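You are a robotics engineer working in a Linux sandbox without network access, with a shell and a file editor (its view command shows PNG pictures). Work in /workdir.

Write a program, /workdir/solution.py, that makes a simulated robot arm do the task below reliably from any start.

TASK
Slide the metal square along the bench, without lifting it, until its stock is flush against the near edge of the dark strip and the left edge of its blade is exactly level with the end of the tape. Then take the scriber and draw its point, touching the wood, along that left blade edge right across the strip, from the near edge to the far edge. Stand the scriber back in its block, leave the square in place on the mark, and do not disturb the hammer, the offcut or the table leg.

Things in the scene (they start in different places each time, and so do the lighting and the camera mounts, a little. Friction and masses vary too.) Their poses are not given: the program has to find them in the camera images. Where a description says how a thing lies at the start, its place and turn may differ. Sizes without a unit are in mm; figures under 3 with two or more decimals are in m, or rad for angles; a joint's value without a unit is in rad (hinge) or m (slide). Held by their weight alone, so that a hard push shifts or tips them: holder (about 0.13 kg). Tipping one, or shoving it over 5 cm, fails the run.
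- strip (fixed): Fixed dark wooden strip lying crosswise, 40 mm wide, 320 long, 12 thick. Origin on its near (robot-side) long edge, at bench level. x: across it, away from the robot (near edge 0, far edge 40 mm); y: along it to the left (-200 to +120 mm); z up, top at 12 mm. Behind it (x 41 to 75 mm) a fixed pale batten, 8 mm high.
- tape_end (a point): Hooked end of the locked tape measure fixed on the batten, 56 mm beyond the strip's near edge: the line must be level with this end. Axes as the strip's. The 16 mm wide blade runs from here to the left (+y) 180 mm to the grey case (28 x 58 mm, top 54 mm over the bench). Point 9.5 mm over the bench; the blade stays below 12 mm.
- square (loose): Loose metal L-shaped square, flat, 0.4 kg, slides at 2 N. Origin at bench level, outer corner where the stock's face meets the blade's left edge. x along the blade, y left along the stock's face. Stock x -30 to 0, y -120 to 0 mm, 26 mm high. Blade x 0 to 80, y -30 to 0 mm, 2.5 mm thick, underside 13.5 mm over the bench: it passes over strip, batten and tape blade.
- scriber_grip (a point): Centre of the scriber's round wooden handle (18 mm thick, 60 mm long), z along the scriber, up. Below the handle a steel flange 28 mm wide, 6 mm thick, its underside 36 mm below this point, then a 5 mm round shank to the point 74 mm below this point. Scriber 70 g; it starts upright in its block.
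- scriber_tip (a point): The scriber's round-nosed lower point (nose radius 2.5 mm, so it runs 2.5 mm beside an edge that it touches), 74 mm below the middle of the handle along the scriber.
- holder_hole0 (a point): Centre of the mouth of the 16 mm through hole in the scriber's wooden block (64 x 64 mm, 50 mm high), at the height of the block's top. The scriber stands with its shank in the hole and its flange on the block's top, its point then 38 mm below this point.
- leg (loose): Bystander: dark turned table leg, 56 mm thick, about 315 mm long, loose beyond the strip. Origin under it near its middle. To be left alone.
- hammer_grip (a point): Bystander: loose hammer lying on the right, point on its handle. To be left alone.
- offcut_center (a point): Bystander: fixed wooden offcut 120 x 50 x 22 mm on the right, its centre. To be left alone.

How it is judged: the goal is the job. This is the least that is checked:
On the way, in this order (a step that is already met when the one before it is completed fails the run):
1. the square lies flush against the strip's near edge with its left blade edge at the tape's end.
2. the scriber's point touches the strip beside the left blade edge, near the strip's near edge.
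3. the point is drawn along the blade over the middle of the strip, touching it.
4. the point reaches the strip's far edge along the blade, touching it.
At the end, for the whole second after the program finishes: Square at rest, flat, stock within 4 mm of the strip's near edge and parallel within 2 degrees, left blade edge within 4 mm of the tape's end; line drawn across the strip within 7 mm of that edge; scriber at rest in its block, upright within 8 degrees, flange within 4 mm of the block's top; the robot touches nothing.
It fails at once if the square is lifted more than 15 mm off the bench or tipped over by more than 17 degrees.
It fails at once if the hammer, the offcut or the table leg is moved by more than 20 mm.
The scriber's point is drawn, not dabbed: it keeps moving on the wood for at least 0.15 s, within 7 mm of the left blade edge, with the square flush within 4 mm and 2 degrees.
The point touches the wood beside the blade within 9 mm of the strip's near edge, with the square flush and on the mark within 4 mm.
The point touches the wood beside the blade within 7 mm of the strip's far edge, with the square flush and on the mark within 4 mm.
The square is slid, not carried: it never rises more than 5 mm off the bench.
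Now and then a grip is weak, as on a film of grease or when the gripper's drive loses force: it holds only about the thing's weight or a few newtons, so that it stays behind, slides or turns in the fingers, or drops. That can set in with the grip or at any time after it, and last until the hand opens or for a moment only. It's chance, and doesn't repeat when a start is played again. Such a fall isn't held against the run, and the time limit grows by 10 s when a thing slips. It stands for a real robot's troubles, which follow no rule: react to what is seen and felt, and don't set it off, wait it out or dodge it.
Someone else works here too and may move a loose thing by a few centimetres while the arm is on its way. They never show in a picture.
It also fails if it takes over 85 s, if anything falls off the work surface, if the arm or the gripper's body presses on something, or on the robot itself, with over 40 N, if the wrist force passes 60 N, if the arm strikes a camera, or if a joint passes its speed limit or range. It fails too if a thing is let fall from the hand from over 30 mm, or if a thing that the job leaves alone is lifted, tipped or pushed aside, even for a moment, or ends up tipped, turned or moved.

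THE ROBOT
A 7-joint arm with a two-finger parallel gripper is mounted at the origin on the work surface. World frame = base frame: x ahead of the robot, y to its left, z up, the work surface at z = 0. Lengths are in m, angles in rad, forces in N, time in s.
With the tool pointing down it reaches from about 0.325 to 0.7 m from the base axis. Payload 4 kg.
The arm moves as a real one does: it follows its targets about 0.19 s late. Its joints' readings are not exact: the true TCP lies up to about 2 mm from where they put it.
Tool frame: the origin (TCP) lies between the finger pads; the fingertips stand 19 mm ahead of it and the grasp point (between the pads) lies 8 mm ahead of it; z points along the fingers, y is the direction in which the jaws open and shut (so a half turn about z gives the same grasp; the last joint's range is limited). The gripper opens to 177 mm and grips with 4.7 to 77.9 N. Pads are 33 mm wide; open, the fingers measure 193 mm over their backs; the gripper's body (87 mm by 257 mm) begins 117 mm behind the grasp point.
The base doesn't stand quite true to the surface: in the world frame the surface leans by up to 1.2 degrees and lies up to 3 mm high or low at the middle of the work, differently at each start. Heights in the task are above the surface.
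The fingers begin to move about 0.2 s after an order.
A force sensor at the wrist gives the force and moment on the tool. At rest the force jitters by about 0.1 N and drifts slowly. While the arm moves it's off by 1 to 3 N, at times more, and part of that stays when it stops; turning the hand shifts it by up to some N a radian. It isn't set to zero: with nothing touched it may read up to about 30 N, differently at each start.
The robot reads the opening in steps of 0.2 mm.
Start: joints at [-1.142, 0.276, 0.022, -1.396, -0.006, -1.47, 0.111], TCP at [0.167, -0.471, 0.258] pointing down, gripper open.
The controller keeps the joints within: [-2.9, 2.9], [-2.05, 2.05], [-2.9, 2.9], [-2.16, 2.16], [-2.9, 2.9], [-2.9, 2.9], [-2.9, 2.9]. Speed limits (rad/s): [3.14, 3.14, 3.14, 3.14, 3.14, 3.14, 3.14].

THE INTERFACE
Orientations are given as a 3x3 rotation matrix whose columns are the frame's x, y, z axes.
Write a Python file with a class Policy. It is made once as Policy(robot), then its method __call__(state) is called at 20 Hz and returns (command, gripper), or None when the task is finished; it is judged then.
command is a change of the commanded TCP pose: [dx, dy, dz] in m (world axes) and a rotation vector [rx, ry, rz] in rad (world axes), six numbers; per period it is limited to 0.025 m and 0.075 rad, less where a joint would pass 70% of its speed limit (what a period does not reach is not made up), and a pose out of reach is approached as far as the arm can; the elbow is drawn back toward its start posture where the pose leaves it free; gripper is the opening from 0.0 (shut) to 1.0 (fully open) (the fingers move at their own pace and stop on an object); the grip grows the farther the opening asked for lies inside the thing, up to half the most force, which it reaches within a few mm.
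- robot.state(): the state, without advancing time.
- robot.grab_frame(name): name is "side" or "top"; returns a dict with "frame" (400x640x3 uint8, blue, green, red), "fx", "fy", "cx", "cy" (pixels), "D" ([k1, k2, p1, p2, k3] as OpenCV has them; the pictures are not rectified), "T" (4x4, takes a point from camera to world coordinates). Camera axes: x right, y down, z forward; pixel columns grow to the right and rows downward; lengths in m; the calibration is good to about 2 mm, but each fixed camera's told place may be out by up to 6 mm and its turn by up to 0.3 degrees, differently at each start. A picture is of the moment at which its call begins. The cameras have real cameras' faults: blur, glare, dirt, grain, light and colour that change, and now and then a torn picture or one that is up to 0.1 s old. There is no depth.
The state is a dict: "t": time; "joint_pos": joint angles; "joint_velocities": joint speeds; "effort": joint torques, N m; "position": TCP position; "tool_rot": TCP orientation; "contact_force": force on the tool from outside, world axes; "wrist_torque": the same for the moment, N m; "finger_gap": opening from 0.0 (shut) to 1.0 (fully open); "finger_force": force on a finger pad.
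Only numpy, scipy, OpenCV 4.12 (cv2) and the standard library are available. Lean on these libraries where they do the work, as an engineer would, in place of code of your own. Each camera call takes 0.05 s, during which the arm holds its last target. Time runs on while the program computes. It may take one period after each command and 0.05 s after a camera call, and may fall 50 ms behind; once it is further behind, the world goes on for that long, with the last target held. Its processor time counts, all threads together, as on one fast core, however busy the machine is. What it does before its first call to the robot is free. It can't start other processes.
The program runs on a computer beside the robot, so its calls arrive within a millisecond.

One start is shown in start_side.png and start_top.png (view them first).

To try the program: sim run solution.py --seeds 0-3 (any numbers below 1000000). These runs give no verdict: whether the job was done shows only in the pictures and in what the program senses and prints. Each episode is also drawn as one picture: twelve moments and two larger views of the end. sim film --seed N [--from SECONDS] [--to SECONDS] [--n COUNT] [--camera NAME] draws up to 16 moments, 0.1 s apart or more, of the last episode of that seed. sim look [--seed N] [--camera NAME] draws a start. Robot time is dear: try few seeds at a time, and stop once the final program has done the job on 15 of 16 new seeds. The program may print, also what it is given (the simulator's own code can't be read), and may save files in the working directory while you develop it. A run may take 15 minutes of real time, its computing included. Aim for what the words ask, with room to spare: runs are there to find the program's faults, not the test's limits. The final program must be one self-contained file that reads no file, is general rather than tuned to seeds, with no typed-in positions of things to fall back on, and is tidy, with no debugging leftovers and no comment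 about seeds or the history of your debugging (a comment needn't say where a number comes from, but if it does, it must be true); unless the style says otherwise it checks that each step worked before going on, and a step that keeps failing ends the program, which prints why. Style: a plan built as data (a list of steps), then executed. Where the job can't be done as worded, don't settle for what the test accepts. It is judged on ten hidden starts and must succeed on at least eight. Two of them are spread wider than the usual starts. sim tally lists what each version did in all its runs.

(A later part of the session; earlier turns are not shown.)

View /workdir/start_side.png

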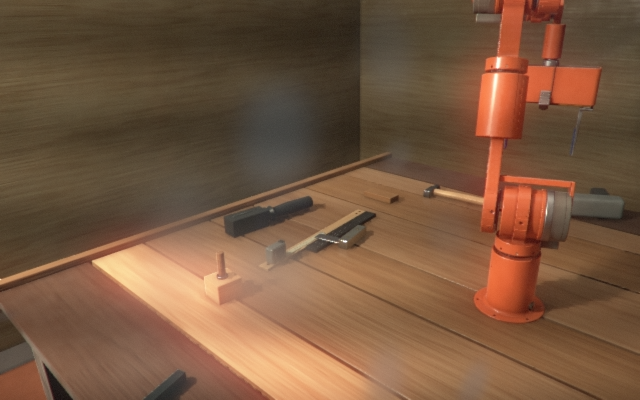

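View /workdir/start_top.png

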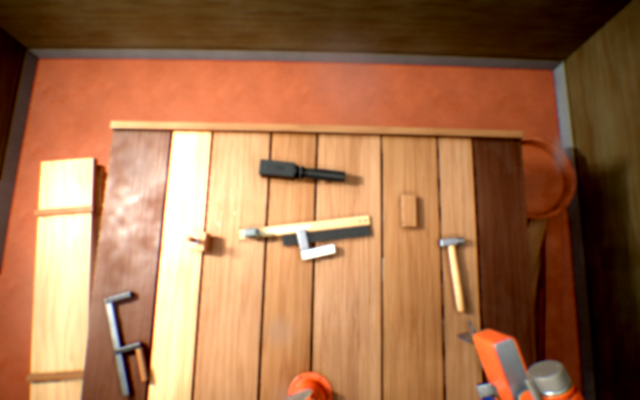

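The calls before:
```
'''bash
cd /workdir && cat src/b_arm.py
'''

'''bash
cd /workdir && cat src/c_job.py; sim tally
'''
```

```text


# ---------------------------------------------------------------- the arm

PERIOD = 0.05


class StepFailed(Exception):
    """A step's check did not pass."""


class Arm:
    """Moves the point midway between the fingertips. Motions are generators, one yield a period."""

    LAG, FEEDBACK, BUMP_FORCE = 0.185, 0.8, 12.0
    BASE_CLEARANCE = 0.38
    SPEED, ACCELERATION, TURN_SPEED = 0.42, 1.2, 1.2

    def __init__(self, state):
        self.pressing = None        # direction of a lasting contact, in which lagging is no servo error
        self.force_zero = np.array(state["contact_force"])
        self.sense(state)
        self.goal, self.goal_rot, self.opening = self.point.copy(), self.rot.copy(), self.gap
        self.sent = state["position"].copy(), self.rot.copy()
        self.home = self.goal, self.goal_rot
        self.trail = deque([(self.goal.copy(), self.goal_rot)] * 5, maxlen=5)
        self.bias, self.bias_samples = np.zeros(6), 2

    def sense(self, state):
        self.time, self.rot = state["t"], np.array(state["tool_rot"])
        self.point = state["position"] + FINGER_REACH * self.rot[:, 2]
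        self.force = state["contact_force"] - self.force_zero
        if self.pressing is None:
            self.force_zero = self.force_zero + 0.1 * np.clip(self.force, -0.7, 0.7)
        self.gap, self.pad_force = state["finger_gap"] * MAX_GAP, state["finger_force"]

    def hand(self):
        return hand_solids(self.gap), Frame(self.point - FINGER_REACH * self.rot[:, 2], self.rot)

    def command(self):
        """The period's command. At low speed, feedback works against joint friction and offsets."""
        (old, old_rot), (newer, _) = self.trail[1], self.trail[2]
        error = np.r_[0.7 * old + 0.3 * newer - self.point, rotvec(old_rot @ self.rot.T)]
        slow = (np.linalg.norm(self.goal - self.trail[0][0]) < 0.012
                and np.linalg.norm(rotvec(self.goal_rot @ self.trail[0][1].T)) < 0.02)
        if not slow:
            error[:] = 0
        elif self.pressing is not None:
            error[:3] -= self.pressing * (error[:3] @ self.pressing)
        else:
            self.bias_samples += 1
            self.bias += error * max(2 / self.bias_samples ** 1.3, 0.01)
        self.trail.append((self.goal.copy(), self.goal_rot))
        rot = rotation(self.bias[3:]) @ self.goal_rot
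        tcp = self.goal + self.bias[:3] + self.FEEDBACK * np.clip(error[:3], -0.003, 0.003) - FINGER_REACH * rot[:, 2]
        step, spin = tcp - self.sent[0], rotvec(rot @ self.sent[1].T)
        step *= min(1, 0.0245 / (np.linalg.norm(step) + 1e-12))
        spin *= min(1, 0.073 / (np.linalg.norm(spin) + 1e-12))
        self.sent = self.sent[0] + step, rotation(spin) @ self.sent[1]
        return np.r_[step, spin], float(np.clip(self.opening / MAX_GAP, 0, 1))

    def jump(self, goal):
        self.goal = goal
        self.trail.extend([(goal, self.goal_rot)] * 5)

    def wait(self, seconds):
        for _ in range(round(seconds / PERIOD)):
            yield

    def move(self, point, rot=None, speed=SPEED, swing=0.0):
        """A smooth move, straight but for skirting the base; `swing` is the part of the turn about the vertical."""
        start, start_rot = self.goal.copy(), self.goal_rot
        spin = np.zeros(3) if rot is None else rotvec((turn(swing) @ start_rot).T @ rot)
        length, angle = np.linalg.norm(point - start), np.hypot(np.linalg.norm(spin), swing)
        keep_off = min(self.BASE_CLEARANCE, np.linalg.norm(start[:2]), np.linalg.norm(point[:2]))
        ramp = max(0.1, min(speed / self.ACCELERATION, np.sqrt(length / self.ACCELERATION)), min(0.3, angle))
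        cruise = max(length / speed, angle / self.TURN_SPEED, ramp)
        times = (np.arange(np.ceil((cruise + ramp) / PERIOD)) + 0.5) * PERIOD
        rates = np.clip(np.minimum(times, cruise + ramp - times), 0, ramp)
        for share in np.cumsum(rates) / rates.sum():
            self.goal = start + share * (point - start)
            self.goal[:2] *= max(1, keep_off / np.linalg.norm(self.goal[:2]))
            self.goal_rot = turn(share * swing) @ start_rot @ rotation(share * spin)
            yield
            if self.force @ (start - point) > self.BUMP_FORCE * max(length, 0.001):
                self.jump(self.point + 0.005 * unit(start - point))
                yield from self.wait(0.3)
                raise StepFailed("the hand ran into something")

    def settle(self, tolerance=0.0015, patience=1.0):
        """Wait until the arm has caught up with its goal and is nearly still."""
        yield from self.wait(0.15)
        for _ in range(round(patience / PERIOD)):
            before = self.point
            yield
            if np.linalg.norm(self.goal - self.point) < tolerance and np.linalg.norm(self.point - before) < tolerance / 3:
                return
        if np.linalg.norm(self.goal - self.point) > 0.005:      # part of a move was cut by the joints' limits
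            note("resync", (self.goal - self.point) * 1e3)
            goal, goal_rot, rot = self.goal, self.goal_rot, rotation(self.bias[3:]) @ self.rot
            self.goal_rot, self.sent = self.rot, (self.point + self.bias[:3] - FINGER_REACH * rot[:, 2], rot)
            self.jump(self.point)
            yield from self.move(goal, goal_rot, 0.1)
            yield from self.wait(0.5)

    def jaws(self, opening, patience=1.2):
        """Set the opening and wait until the fingers are there or have stopped on something."""
        self.opening = opening
        for tick in range(round(patience / PERIOD)):
            before = self.gap
            yield
            if abs(self.gap - opening) < 0.0015 or (tick > 6 and abs(self.gap - before) < 0.0003):
                return

    def probe(self, direction, distance, speed=0.015, threshold=2.5, relief=0.002):
        """Creep along until something resists, then ease off; returns where that was, or None."""
        zero, start = self.force + self.force_zero, self.goal
        for tick in range(round((distance / speed + self.LAG) / PERIOD) + 1):
            self.goal = start + direction * min((tick + 1) * speed * PERIOD, distance)
            yield
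            change = self.force + self.force_zero - zero
            if -change @ direction > threshold:
                contact = self.point
                self.jump(self.goal + direction * ((contact - self.goal) @ direction - relief))
                return contact
            zero = zero + 0.1 * np.clip(change, -0.5, 0.5)
        return None
```

```text


# ---------------------------------------------------------------- the job

class Job:
    """The steps of the work, and what is known of the scene. Places are in the strip's frame."""

    OVER_BENCH, OVER_SCRIBER = 0.100, 0.140     # fingertip heights for travel
    PUSH_HEIGHT, PUSH_GAP = 0.008, 0.060
    PUSH_X = -STOCK_WIDTH - PAD_HALF            # the fingers' place when they hold the stock flush
    GRIP_HEIGHT = 0.060                         # of the fingertips at the standing scriber's handle
    CARRY_HEIGHT = 0.110                        # of the point: clears block and case even if the handle slides
    FIRM_GRIP = 30.0
    PICK_LEAN = 0.35                            # of the hand when it picks up a fallen scriber
    CLEARANCE = 0.0008                          # between the scriber's shank and the blade
    SCRIBE_FORCE, SCRIBE_SPEED = 9.0, 0.014
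    HOLE_SEARCH = ((0, 0), (0.007, 0), (-0.007, 0), (0, 0.006), (0, -0.006), (0.013, 0))

    def __init__(self, robot, arm):
        self.robot, self.arm = robot, arm
        self.cal = self.first_pictures = None
        self.square_set = self.line_drawn = False
        self.square_y = None        # the left blade edge, counted from the mark
        self.square_seen = None     # the square's pose as last seen
        self.square_support = None  # how well it fitted on the mark when it had just been set
        self.block = None           # the block's pose
        self.hold = None            # how the scriber sits in the fingers, while it is held
        self.hold_yaw = 0.0         # the hand's heading while it stands the scriber in the block
        self.hold_kept = False      # it still sits as it did when it was taken from the block
        self.point_error = 0.0      # the point's felt x less its supposed x
        self.scriber_lost = False

    # ---- moving

    def where(self, point=None):
        """The fingertips' place, or that of a world point."""
        return to_local(self.cal.strip, self.arm.point if point is None else point)

    def where_pose(self, pose):
        return self.where(self.cal.bench.frame(pose).origin)

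    def flush_pose(self, y):
        """The square's pose when it is flush with the strip, its blade edge y from the mark."""
        return self.cal.strip_pose + turn(self.cal.strip_pose[2]) @ [0, self.cal.mark + y, 0]

    def axis(self, direction):
        return self.cal.strip.rot @ direction

    def go(self, x=None, y=None, z=None, speed=Arm.SPEED):
        """Move with the tool square to the bench and the jaws along the strip; None keeps a coordinate."""
        place = [old if new is None else new for old, new in zip(self.where(self.arm.goal), (x, y, z))]
        yield from self.arm.move(to_world(self.cal.strip, place), self.cal.strip.rot @ DOWN, speed)

    def travel(self, x, y, height):
        """Go up, across and down to a height, passing over the scriber if it stands near the way."""
        start = self.where(self.arm.goal)
        way = np.linspace(start[:2], (x, y), 30)
        near_block = np.linalg.norm(way - self.where_pose(self.block)[:2], axis=1).min() < 0.12
        across = max(height, self.OVER_SCRIBER) if near_block else height
        if start[2] < across - 0.002:
            yield from self.arm.move(self.arm.goal + self.axis(Z) * (across - start[2]))
        yield from self.go(x, y, across)
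        if across > height:
            yield from self.go(z=height)

    def feel(self, what, direction, distance, **how):
        contact = yield from self.arm.probe(self.axis(direction), distance, **how)
        if contact is None:
            raise StepFailed(f"{what} was not felt where it should be")
        return contact

    def feel_way(self, what, direction, distance, **how):
        if (yield from self.arm.probe(self.axis(direction), distance, **how)) is not None:
            raise StepFailed(f"{what} is blocked")

    def touch_bench(self, spot, doubt):
        yield from self.go(z=doubt + 0.003, speed=0.2)
        yield from self.arm.settle(0.003)
        contact = yield from self.feel("the bench", -Z, 2 * doubt + 0.005)
        note("bench", self.where(contact)[2] * 1e3)
        self.cal.touched(spot, contact, 2, 0.0)

    # ---- looking

    def picture(self, name):
        frames = [self.robot.grab_frame(name)]
        self.arm.sense(self.robot.state())
        return Picture(frames + [self.robot.grab_frame(name) for _ in range(2)])

    def first_view(self, name):
        return View(self.cal.cameras[name], self.first_pictures[name], self.cal.bench)

    def look(self, name="side"):
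        return View(self.cal.cameras[name], self.picture(name), self.cal.bench, [self.arm.hand()])

    def look_and_calibrate(self, spot):
        """Look from the side, and correct that camera by where it shows the open fingers."""
        arm, view = self.arm, self.look()
        fit = find_fingers(view, Frame(arm.point, arm.rot), arm.gap)
        note("fingers", (fit.pose - arm.point) @ view.camera.rot * 1e3, fit.score)
        if fit.score > 0.5:
            self.cal.saw_fingers("side", spot, arm.point, fit.pose)
        return View(self.cal.cameras["side"], view.picture, self.cal.bench, view.blockers)

    def locate_square(self, views):
        fits = [find_square(view, self.cal.strip_pose) for view in views]
        fit = agree(views, SQUARE, fits, [(STRIP, self.cal.strip)])
        if fit.score < 0.4:
            raise StepFailed("the square is not to be seen")
        self.square_seen = fit.pose

    def follow_square(self):
        """Look again from close by, in case the square has been moved; if in doubt, use both cameras."""
        view, blockers = self.look(), [(STRIP, self.cal.strip)]
        start = view.scan(SQUARE, self.square_seen, (0.008, 0.008, 0), (0.002, 0.002, 1), blockers)
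        stayed = view.refine(SQUARE, start, (0.002, 0.002, 0.02), blockers)
        found = find_square(view, self.cal.strip_pose, self.square_seen)
        note("follow", (stayed.pose - self.square_seen) * [1e3, 1e3, 57.3], stayed.score, (found.pose - self.square_seen) * [1e3, 1e3, 57.3], found.score)
        if stayed.score > max(0.45, found.score - 0.04):
            self.square_seen = stayed.pose
        elif found.score > 0.6:
            self.square_seen = found.pose
        else:
            yield from self.arm.move(*self.arm.home)
            yield from self.arm.wait(0.2)
            self.locate_square([self.look(name) for name in self.first_pictures])
            x, y, _ = self.where_pose(self.square_seen)
            yield from self.travel(x - 0.06, y - 0.055, self.OVER_BENCH)

    def check_square_on_mark(self, view):
        """Fail if the square fits clearly worse on the mark than somewhere else, or than it did when set."""
        cal, on_mark = self.cal, self.flush_pose(0)
        near = on_mark + grid((0, 0, 0), (0.002, 0.003, 0), (0.001, 0.001, 1)) @ turn(on_mark[2]).T
        blockers = view.blockers + [(STRIP, cal.strip), (BLOCK + STANDING_SCRIBER, cal.bench.frame(self.block))]
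        outline = Outline(view.camera, view.picture, SQUARE, cal.bench.frame(on_mark), blockers)
        support = outline.score(cal.bench.place(near, outline.points)).max()
        leeway = 0.08 + 0.3 * (1 - outline.visible_share)
        found = find_square(view, cal.strip_pose)
        shift = np.linalg.norm(np.subtract(*cal.bench.place([found.pose, on_mark], SQUARE[0].low)), axis=1).max()
        note("on mark", support, found.score, shift * 1e3, leeway)
        if not self.square_set:
            self.square_support = support
        self.square_seen = found.pose if found.score > support else on_mark
        if support < max(0.35, self.square_support - leeway) or (found.score > support + leeway and shift > 0.006):
            self.square_set = False
            raise StepFailed("the square is not seen on the mark")

    def refit_fixtures(self):
        for name in self.first_pictures:
            view = self.first_view(name)
            self.cal.saw_strip(name, fit_strip(view, self.cal.strip_pose, 0.006).pose)
            case = find_case(view, self.cal.strip_pose, self.cal.mark, 0.012)
            if case.score > 0.5:
                self.cal.saw_case(name, case.pose)
        self.cal.solve()
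        note("refit", self.cal.values[12:] * 1e3)

    # ---- steps: finding the fixed things

    def survey(self):
        yield
        self.cal = cal = Calibration({name: self.robot.grab_frame(name) for name in ("top", "side")})
        self.first_pictures = {name: self.picture(name) for name in cal.cameras}
        from_top, from_side = find_strip(self.first_view("top"), self.first_view("side"))
        case = find_case(self.first_view("side"), from_side.pose, 0.0, 0.12)
        if min(from_top.score, from_side.score, case.score) < 0.35:
            raise StepFailed("the strip and the tape case are not both to be seen")
        cal.saw_strip("top", from_top.pose)
        cal.saw_strip("side", from_side.pose)
        cal.saw_case("side", case.pose)
        cal.solve()
        standing = find_standing_scriber(self.first_view("side"), np.array([0.5, 0.4]), (0.25, 0.24))
        if standing.score < 0.35:
            raise StepFailed("the scriber in its block is not to be seen")
        self.block = standing.pose
        self.locate_square([self.first_view(name) for name in cal.cameras])
        note("survey", self.cal.strip_pose * 1e3, self.cal.mark * 1e3)

    def free_spot(self):
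        """A bare place within easy reach, near the block and well on the robot's side of the strip."""
        spots = grid((-0.13, 0.25, 0), (0.1, 0.25, 0), (0.02, 0.02, 1))
        world = to_world(self.cal.strip, spots)
        reach = np.linalg.norm(world[:, :2], axis=1)
        to_block = np.linalg.norm(world[:, :2] - self.block[:2], axis=1)
        free = (reach > 0.36) & (reach < 0.68) & (to_block > 0.15) & (spots[:, 1] > self.where_pose(self.square_seen)[1] + 0.09)
        if not free.any():
            free = (reach > 0.36) & (to_block > 0.11) & (spots[:, 1] > self.where_pose(self.square_seen)[1] + 0.05)
        return spots[np.where(free, to_block + 1.5 * spots[:, 0], np.inf).argmin(), :2]

    def feel_bench(self):
        self.arm.opening = 0.0
        yield from self.travel(*self.free_spot(), self.OVER_BENCH)
        yield from self.touch_bench("free spot", 0.011)

    def feel_tape_case(self):
        """Touch the case's right end, where the tape comes out: that fixes the mark."""
        arm = self.arm
        yield from self.travel(TAPE_X, self.cal.mark + TAPE_LENGTH - FINGER_THICK - 0.034, 0.08)
        yield from self.go(z=0.034, speed=0.15)
        yield from self.go(y=self.where(arm.goal)[1] + 0.01)
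        yield from arm.settle(0.003)
        contact = yield from self.feel("the end of the tape case", Y, 0.052, speed=0.018)
        note("case y", (self.where(contact)[1] + FINGER_THICK + arm.gap / 2 - 0.18 - self.cal.mark) * 1e3, arm.gap * 1e3)
        self.cal.touched("case", contact, 1, TAPE_LENGTH - FINGER_THICK - arm.gap / 2)
        yield from self.go(y=self.where(arm.goal)[1] - 0.008)

    def feel_strip(self):
        """Touch the strip's near edge at the end away from the square; the stock will touch it elsewhere."""
        square_y = self.where_pose(self.square_seen)[1]
        y = STRIP_LEFT - 0.025 if square_y < 0.02 else max(STRIP_RIGHT + 0.025, square_y - STOCK_LENGTH - 0.065)
        yield from self.travel(-PAD_HALF - 0.02, y, 0.06)
        yield from self.touch_bench("by the strip", 0.008)
        yield from self.go(z=0.004)
        yield from self.arm.wait(0.25)
        contact = yield from self.feel("the strip", X, 0.04, speed=0.018)
        note("strip x", (self.where(contact)[0] + PAD_HALF) * 1e3)
        self.cal.touched("strip", contact, 0, -PAD_HALF)
        yield from self.go(x=-PAD_HALF - 0.008)

    # ---- steps: setting the square

    def reach_behind_square(self):
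        x, y, _ = self.where_pose(self.square_seen)
        yield from self.travel(x - 0.06, y - 0.055, max(self.OVER_BENCH, self.where()[2]))
        self.arm.opening = self.PUSH_GAP
        yield from self.arm.settle(0.003)
        yield from self.follow_square()
        (x, y, _), yaw = self.where_pose(self.square_seen), self.square_seen[2] - self.cal.strip_pose[2]
        back = np.array([[-STOCK_WIDTH, along, 0] for along in (-0.01, -0.055, -0.1)]) @ turn(yaw).T + [x, y, 0]
        self.square_y = back[1, 1] + 0.055 - self.cal.mark
        yield from self.go(back[:, 0].min() - PAD_HALF - 0.014, back[1, 1], 0.06)
        yield from self.touch_bench("behind the square", 0.006)
        yield from self.go(z=self.PUSH_HEIGHT)

    def press_stock(self, doubt):
        """Push the stock from behind with both fingers until the strip stops it."""
        yield from self.go(x=self.PUSH_X - doubt - 0.002, speed=0.04)
        yield from self.arm.wait(0.15)
        contact = yield from self.feel("the strip", X, 2 * doubt + 0.004, speed=0.012, threshold=6.0)
        note("press", self.where(contact)[0] * 1e3 - self.PUSH_X * 1e3, (self.where(contact)[1] - self.where(self.arm.goal)[1]) * 1e3)
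        if abs(self.where(contact)[0] - self.PUSH_X) > doubt:
            raise StepFailed("the stock did not stop flush with the strip")
        return contact

    def push_square_flush(self):
        contact = yield from self.press_stock(0.006)
        self.cal.touched("stock", contact, 0, self.PUSH_X)
        yield from self.arm.wait(0.15)
        self.refit_fixtures()
        self.square_seen = self.flush_pose(self.square_y)

    def slide_square_to_mark(self):
        """Take the stock loosely between the jaws, end to end, so that it is pushed and cannot be lifted."""
        arm, centre = self.arm, self.cal.mark - STOCK_LENGTH / 2
        yield from self.go(self.PUSH_X - 0.005, centre + self.square_y)
        yield from arm.jaws(STOCK_LENGTH + 0.030)
        yield from self.feel_way("the way past the stock's ends", X, 0.009, speed=0.02, threshold=5.0)
        yield from self.go(x=-PAD_HALF - 0.006, speed=0.1)
        arm.opening = STOCK_LENGTH + 0.004
        yield from self.go(y=centre, speed=0.06)
        yield from arm.settle(0.001)
        arm.opening = STOCK_LENGTH - 0.001
        yield from arm.wait(0.3)
        yield from arm.settle(0.0005, 0.8)
        caught = abs(arm.gap - STOCK_LENGTH) < 0.002 and arm.pad_force > 0.3
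        note("caged", (self.where()[1] - centre) * 1e3, arm.gap * 1e3, arm.pad_force)
        arm.opening = STOCK_LENGTH + 0.012
        yield from arm.wait(0.2)
        self.square_y = self.where()[1] - centre
        self.square_seen = self.flush_pose(self.square_y)
        yield from arm.wait(0.15)
        if not caught or abs(self.square_y) > 0.0015:
            raise StepFailed("the stock was not felt between the fingers at the mark")

    def seat_square(self):
        yield from self.go(self.PUSH_X - 0.007, speed=0.15)
        yield from self.arm.wait(0.1)
        yield from self.arm.jaws(self.PUSH_GAP)
        yield from self.press_stock(0.0015)
< truncated lines 280-307 >
...hold(view, Frame(self.arm.point, self.arm.rot), self.hold)
        change = np.abs(np.subtract(fit.pose, self.hold))
        slipped = fit.score > as_expected + 0.06 and (change > (0.010, 0.007, 0.15)).any()
        if fit.score > 0.5 and (slipped or not self.hold_kept):
            self.hold, self.hold_kept = fit.pose, False

    def check_grip(self, view):
        self.see_hold(view)
        if not self.hold_kept or self.arm.pad_force < self.FIRM_GRIP:
            raise StepFailed("the scriber is slipping in the fingers")

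    def see_standing_scriber(self, view):
        standing = find_standing_scriber(view, self.block[:2], (0.09, 0.09))
        empty = best_fit(find_block(view, pose[:2], 0.008, HOLE) for pose in (standing.pose, self.block))
        note("block", standing.pose * 1e3, standing.score, empty.score)
        self.scriber_lost = standing.score < max(0.35, 0.82 * empty.score)
        if self.scriber_lost:
            raise StepFailed("the scriber is not to be seen in its block")
        self.block = standing.pose

    def take_scriber(self):
        arm = self.arm
        arm.opening = 0.06
        yield from self.travel(*self.where_pose(self.block)[:2], self.OVER_SCRIBER)
        yield from arm.settle(0.002)
        view = self.look_and_calibrate("over the block")
        self.check_square_on_mark(view)
        self.see_standing_scriber(view)
        yield from self.go(*self.where_pose(self.block)[:2])
        yield from self.go(z=self.GRIP_HEIGHT, speed=0.15)
        arm.opening = 0.036
        yield from arm.settle(0.001)
        for _ in range(22):     # close slowly, so as not to knock the scriber
            arm.opening = max(arm.opening - 0.002, 0.008)
            yield
        note("grip", arm.gap * 1e3, arm.pad_force)
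        if abs(arm.gap - 2 * HANDLE_RADIUS) > 0.003 or arm.pad_force < self.FIRM_GRIP:
            yield from arm.jaws(0.05)
            raise StepFailed("the fingers have no firm grip on the handle")
        self.hold, self.hold_yaw, self.hold_kept = Hold(0.0, self.where()[2] - BLOCK_TOP, 0.0), 0.0, True
        yield from self.go(z=self.tip_offset()[2] + self.CARRY_HEIGHT, speed=0.18)
        yield from arm.settle(0.002)
        self.check_grip(self.look())

    def carry_scriber_to_square(self):
        yield from self.go(-0.014, self.cal.mark + 0.016)
        yield from self.arm.settle(0.002)
        view = self.look()
        self.check_grip(view)
        self.check_square_on_mark(view)

    def feel_edge_with_point(self):
        """The jaws centre the scriber along the strip but not across it, so find the near edge by touch."""
        self.hold_kept = False      # in doubt until the line has been drawn
        yield from self.go(z=self.tip_offset()[2] + 0.05, speed=0.15)
        yield from self.arm.wait(0.1)
        yield from self.feel_way("the place in front of the strip", -Z, 0.045, speed=0.04, threshold=4.0)
        yield from self.arm.settle(0.0015)
        yield from self.feel("the strip's near edge", X, 0.02, speed=0.008, threshold=1.3)
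        self.point_error = -NOSE_RADIUS - self.tip_place()[0]
        note("edge", self.point_error * 1e3)
        yield from self.go(x=self.where(self.arm.goal)[0] - 0.002)

    def scribe(self):
        arm, edge = self.arm, self.cal.mark + self.square_y
        yield from self.go(z=self.tip_offset()[2] + BLADE_TOP + 0.007)
        yield from self.go(0.001 - self.point_error, edge + NOSE_RADIUS + self.CLEARANCE)
        yield from arm.settle(0.0006)
        zero = arm.force + arm.force_zero
        yield from self.feel("the strip's top", -Z, 0.016, speed=0.010, threshold=1.5, relief=-0.0005)
        level = self.tip_place()[2]
        note("landed", level * 1e3)
        if not -0.004 < level - STRIP_TOP < 0.006:
            raise StepFailed("the point did not land on the strip")
        arm.pressing, arm.force_zero = self.axis(Z), zero
        try:
            x, y, load = np.transpose((yield from self.draw(edge, level)))
        finally:
            arm.pressing = None
        arm.jump(arm.point + self.axis(Z) * 0.002)
        self.hold = self.hold._replace(z=self.hold.z + level - STRIP_TOP)
        self.line_drawn = self.hold_kept = True
        print(f"line drawn from x = {x[0] * 1000:.1f} to {x[-1] * 1000:.1f} mm, {y.min() * 1000:.1f} to "
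              f"{y.max() * 1000:.1f} mm from the blade edge, under {load[:-2].min():.0f} to {load.max():.0f} N")

    def draw(self, edge, level):
        """Draw the point along the blade under a steady load until it drops off the far edge; returns its track."""
        arm, track = self.arm, []
        for _ in range(round(6.0 / PERIOD)):
            x, y, z = self.tip_place() + [self.point_error, -edge, 0]
            load = arm.force @ self.axis(Z)
            note("  draw", np.array([x, y, z]) * 1e3, self.cal.strip.rot.T @ arm.force, arm.pad_force)
            if track or load > 0.7 * self.SCRIBE_FORCE:
                track.append((x, y, load))
            if x > STRIP_WIDTH - 0.003 and load < 0.3 * self.SCRIBE_FORCE:
                return track
            if x > STRIP_WIDTH + 0.005 or z < level - 0.003 or (track and load < 0.7):
                raise StepFailed("the point did not stay on the wood from edge to edge")
            excess = load - self.SCRIBE_FORCE       # ease off slowly, so that friction peaks do not unload the point
            rise = 4e-5 * min(excess, 0) + 0.7e-5 * max(excess, 0) + 4e-5 * max(excess - 8, 0)
            advance = self.SCRIBE_SPEED * PERIOD if track else 0
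            arm.goal = arm.goal + self.axis([advance, 0.03 * (NOSE_RADIUS + self.CLEARANCE - y), rise])
            yield
        raise StepFailed("the point did not reach the far edge")

    def over_hole(self, height, aside=(0, 0)):
        """The hand's pose that holds the scriber upright with its point at a height in the hole's axis."""
        rot = self.cal.strip.rot @ turn(self.hold_yaw) @ DOWN @ rotation(-self.hold.tilt * Y)
        hole = to_world(self.cal.bench.frame(self.block), height * Z)
        return hole + self.axis(turn(self.hold_yaw) @ [*aside, 0]) - rot @ self.tip_offset(), rot

    def stow_scriber(self):
        arm, down = self.arm, -self.axis(Z)
        yield from arm.move(arm.goal - down * max(self.CARRY_HEIGHT - self.tip_place()[2], 0))
        yield from arm.move(*self.over_hole(self.CARRY_HEIGHT))
        yield from arm.settle(0.002)
        view = self.look()
        self.see_hold(view)
        stayed, found = (find_block(view, self.block[:2], span, HOLE) for span in (0.008, 0.06))
        fit = found if found.score > stayed.score + 0.05 else stayed
        note("block", fit.pose * 1e3, fit.score)
        if fit.score < 0.35:
            raise StepFailed("the block is not to be seen")
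        self.block = fit.pose
        yield from arm.move(*self.over_hole(BLOCK_TOP + 0.03), 0.15)
        yield from arm.wait(0.1)
        yield from arm.probe(down, 0.022, 0.04, 4.0)
        for aside in self.HOLE_SEARCH:
            yield from arm.move(*self.over_hole(BLOCK_TOP + 0.008, aside), 0.08)
            yield from arm.settle(0.0012)
            self.check_held()
            if (yield from arm.probe(down, 0.016, 0.018, 2.0, relief=0.008)) is None:
                break
            yield from arm.wait(0.25)
        else:
            raise StepFailed("the point did not find the hole")
        if (yield from arm.probe(down, 0.021, 0.035)) is None:
            yield from self.feel("the block's top", -Z, 0.02, speed=0.014, threshold=2.0, relief=0.0005)
        note("seated", self.tip_place()[2] * 1e3, aside)
        yield from arm.jaws(0.05)
        self.hold = None
        yield from arm.move(arm.goal - down * (self.OVER_SCRIBER - self.where()[2]), speed=0.2)

    def look_for_scriber(self):
        """See whether the scriber has stayed in its block."""
        self.arm.opening = 0.06
        yield from self.arm.move(self.arm.goal + self.axis(Z) * max(self.OVER_SCRIBER - self.where()[2], 0))
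        yield from self.arm.wait(0.4)
        with suppress(StepFailed):
            self.see_standing_scriber(self.look())

    def pick_up_scriber(self):
        """Take the fallen scriber by its handle with the hand leaning, then swing it upright."""
        arm, cal = self.arm, self.cal
        arm.opening = 0.044
        yield from arm.move(*arm.home)
        yield from arm.wait(0.2)
        views = [self.look(name) for name in self.first_pictures]
        known = [(SQUARE, cal.bench.frame(self.square_seen)), (BLOCK, cal.bench.frame(self.block))]
        fit = find_lying_scriber(views, self.first_pictures.values(), known, (0.52, 0.17), (0.22, 0.45))
        if fit.score < 0.7:
            self.scriber_lost = False
            raise StepFailed("the scriber is not to be seen on the bench")
        bearing = np.arctan2(fit.pose[1], fit.pose[0])
        heading = bearing + np.clip((fit.pose[2] - bearing + np.pi) % (2 * np.pi) - np.pi, -2.7, 2.7)
        upright = cal.bench.rot @ turn(heading) @ DOWN
        lying = cal.bench.frame(fit.pose)
        above = to_world(lying, [-0.032, 0, self.OVER_SCRIBER + 0.01])
        yield from arm.move(above, upright, swing=heading - np.arctan2(arm.home[1][1, 0], arm.home[1][0, 0]))
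        yield from arm.move(to_world(lying, [-0.032, 0, 0.045]), upright @ rotation(self.PICK_LEAN * Y), 0.15)
        yield from arm.settle(0.003)
        yield from self.feel("the bench", -Z, 0.05, speed=0.025, threshold=3.5)
        yield from arm.wait(0.15)
        yield from arm.jaws(0.008)
        note("picked", arm.gap * 1e3, arm.pad_force, self.where() * 1e3)
        if abs(arm.gap - 2 * HANDLE_RADIUS) > 0.003:
            yield from arm.jaws(0.044)
            raise StepFailed("the fingers did not close on the handle")
        x, _, z = to_local(Frame(arm.point, arm.rot), to_world(lying, FLANGE_RADIUS * Z))
        self.hold = Hold(x, z, np.pi / 2 + LYING_PITCH - self.PICK_LEAN)
        self.hold_kept = self.scriber_lost = False
        final = np.arctan2(self.block[1], self.block[0]) - 1.9      # the wrist lies to the right and a little inward
        self.hold_yaw = final - cal.strip_pose[2]
        yield from arm.move(arm.goal + 0.02 * Z)
        yield from arm.move(above, upright, 0.2)
        point, rot = self.over_hole(self.CARRY_HEIGHT)
        yield from arm.move(point, cal.bench.rot @ turn(final) @ DOWN, swing=final - heading)
        yield from arm.move(point, rot)

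    def inspect(self):
        yield from self.arm.settle(0.003)
        view = self.look()
        self.see_standing_scriber(view)
        self.check_square_on_mark(view)
        note("top", self.picture("top") is None)


Step = namedtuple("Step", "name action needed tries")

# After a failed step the plan is gone through again from the top, leaving out what is not needed.
PLAN = [
    Step("survey", Job.survey, lambda job: job.square_seen is None, 4),
    Step("feel the bench", Job.feel_bench, lambda job: "free spot" not in job.cal.touches, 2),
    Step("feel the tape case", Job.feel_tape_case, lambda job: "case" not in job.cal.touches, 2),
    Step("feel the strip", Job.feel_strip, lambda job: "strip" not in job.cal.touches, 2),
    Step("look for the scriber", Job.look_for_scriber, lambda job: job.scriber_lost, 1),
    Step("pick up the scriber", Job.pick_up_scriber, lambda job: job.scriber_lost, 3),
    Step("put the scriber back", Job.stow_scriber, lambda job: job.hold is not None, 4),
    Step("reach behind the square", Job.reach_behind_square, lambda job: not job.square_set, 3),
    Step("push the square flush", Job.push_square_flush, lambda job: not job.square_set, 3),
    Step("slide the square to the mark", Job.slide_square_to_mark, lambda job: not job.square_set, 3),
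    Step("seat the square", Job.seat_square, lambda job: not job.square_set, 3),
    Step("check the square", Job.check_square, lambda job: not job.square_set, 3),
    Step("take the scriber", Job.take_scriber, lambda job: not job.line_drawn, 4),
    Step("carry it to the square", Job.carry_scriber_to_square, lambda job: not job.line_drawn, 3),
    Step("feel for the edge with the point", Job.feel_edge_with_point, lambda job: not job.line_drawn, 3),
    Step("scribe the line", Job.scribe, lambda job: not job.line_drawn, 3),
    Step("stand the scriber in its block", Job.stow_scriber, lambda job: job.hold is not None, 3),
    Step("inspect", Job.inspect, lambda job: True, 3),
]


def execute(plan, job):
    failures = Counter()
    while True:
        try:
            for step in plan:
                if step.needed(job):
                    note("==", step.name)
                    yield from step.action(job)
            print(f"done after {job.arm.time:.1f} s")
            return
        except StepFailed as failure:
            failures[step.name] += 1
            print(f"{job.arm.time:.1f} s, {step.name}: {failure}")
            if failures[step.name] >= step.tries:
                print(f"giving up: '{step.name}' failed {step.tries} times")
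                return


class Policy:
    def __init__(self, robot):
        self.arm = Arm(robot.state())
        self.job = Job(robot, self.arm)
        self.work = execute(PLAN, self.job)

    def __call__(self, state):
        self.arm.sense(state)
        for _ in self.work:
            return self.arm.command()
        return None
versions 1-3: 57 runs
version 4, exp1.py: 1 runs, on seeds 12; peak wrist force 18 N, highest fall 0 mm, largest shift of a thing to be left alone 0 mm
version 5, dev.py: 1 runs, on seeds 3; peak wrist force 17 N, highest fall 0 mm, largest shift of a thing to be left alone 0 mm
version 6, dev.py: 2 runs, on seeds 8-9; peak wrist force 18 N, highest fall 0 mm, largest shift of a thing to be left alone 0 mm
version 7, dev.py: 2 runs, on seeds 10-11; peak wrist force 17 N, highest fall 0 mm, largest shift of a thing to be left alone 0 mm
version 8, dev.py: 4 runs, on seeds 12-15; peak wrist force 22 N, highest fall 0 mm, largest shift of a thing to be left alone 0 mm
version 9, dev.py: 2 runs, on seeds 13-14; peak wrist force 20 N, highest fall 0 mm, largest shift of a thing to be left alone 0 mm
version 10, devdrop.py: 2 runs, on seeds 20-21; peak wrist force 11 N, highest fall 4 mm, largest shift of a thing to be left alone 0 mm
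version 11, devdrop.py: 2 runs, on seeds 20-21; peak wrist force 14 N, highest fall 4 mm, largest shift of a thing to be left alone 0 mm
version 12, dev.py: 4 runs, on seeds 100-103; peak wrist force 20 N, highest fall 0 mm, largest shift of a thing to be left alone 0 mm
version 13, dev.py: 4 runs, on seeds 16,25,31,48; peak wrist force 23 N, highest fall 0 mm, largest shift of a thing to be left alone 0 mm
version 14, devdrop.py: 2 runs, on seeds 22-23; peak wrist force 14 N, highest fall 7 mm, largest shift of a thing to be left alone 0 mm
version 15, dev.py: 1 runs, on seeds 16; peak wrist force 19 N, highest fall 0 mm, largest shift of a thing to be left alone 0 mm
The program as it stands hasn't run.
```

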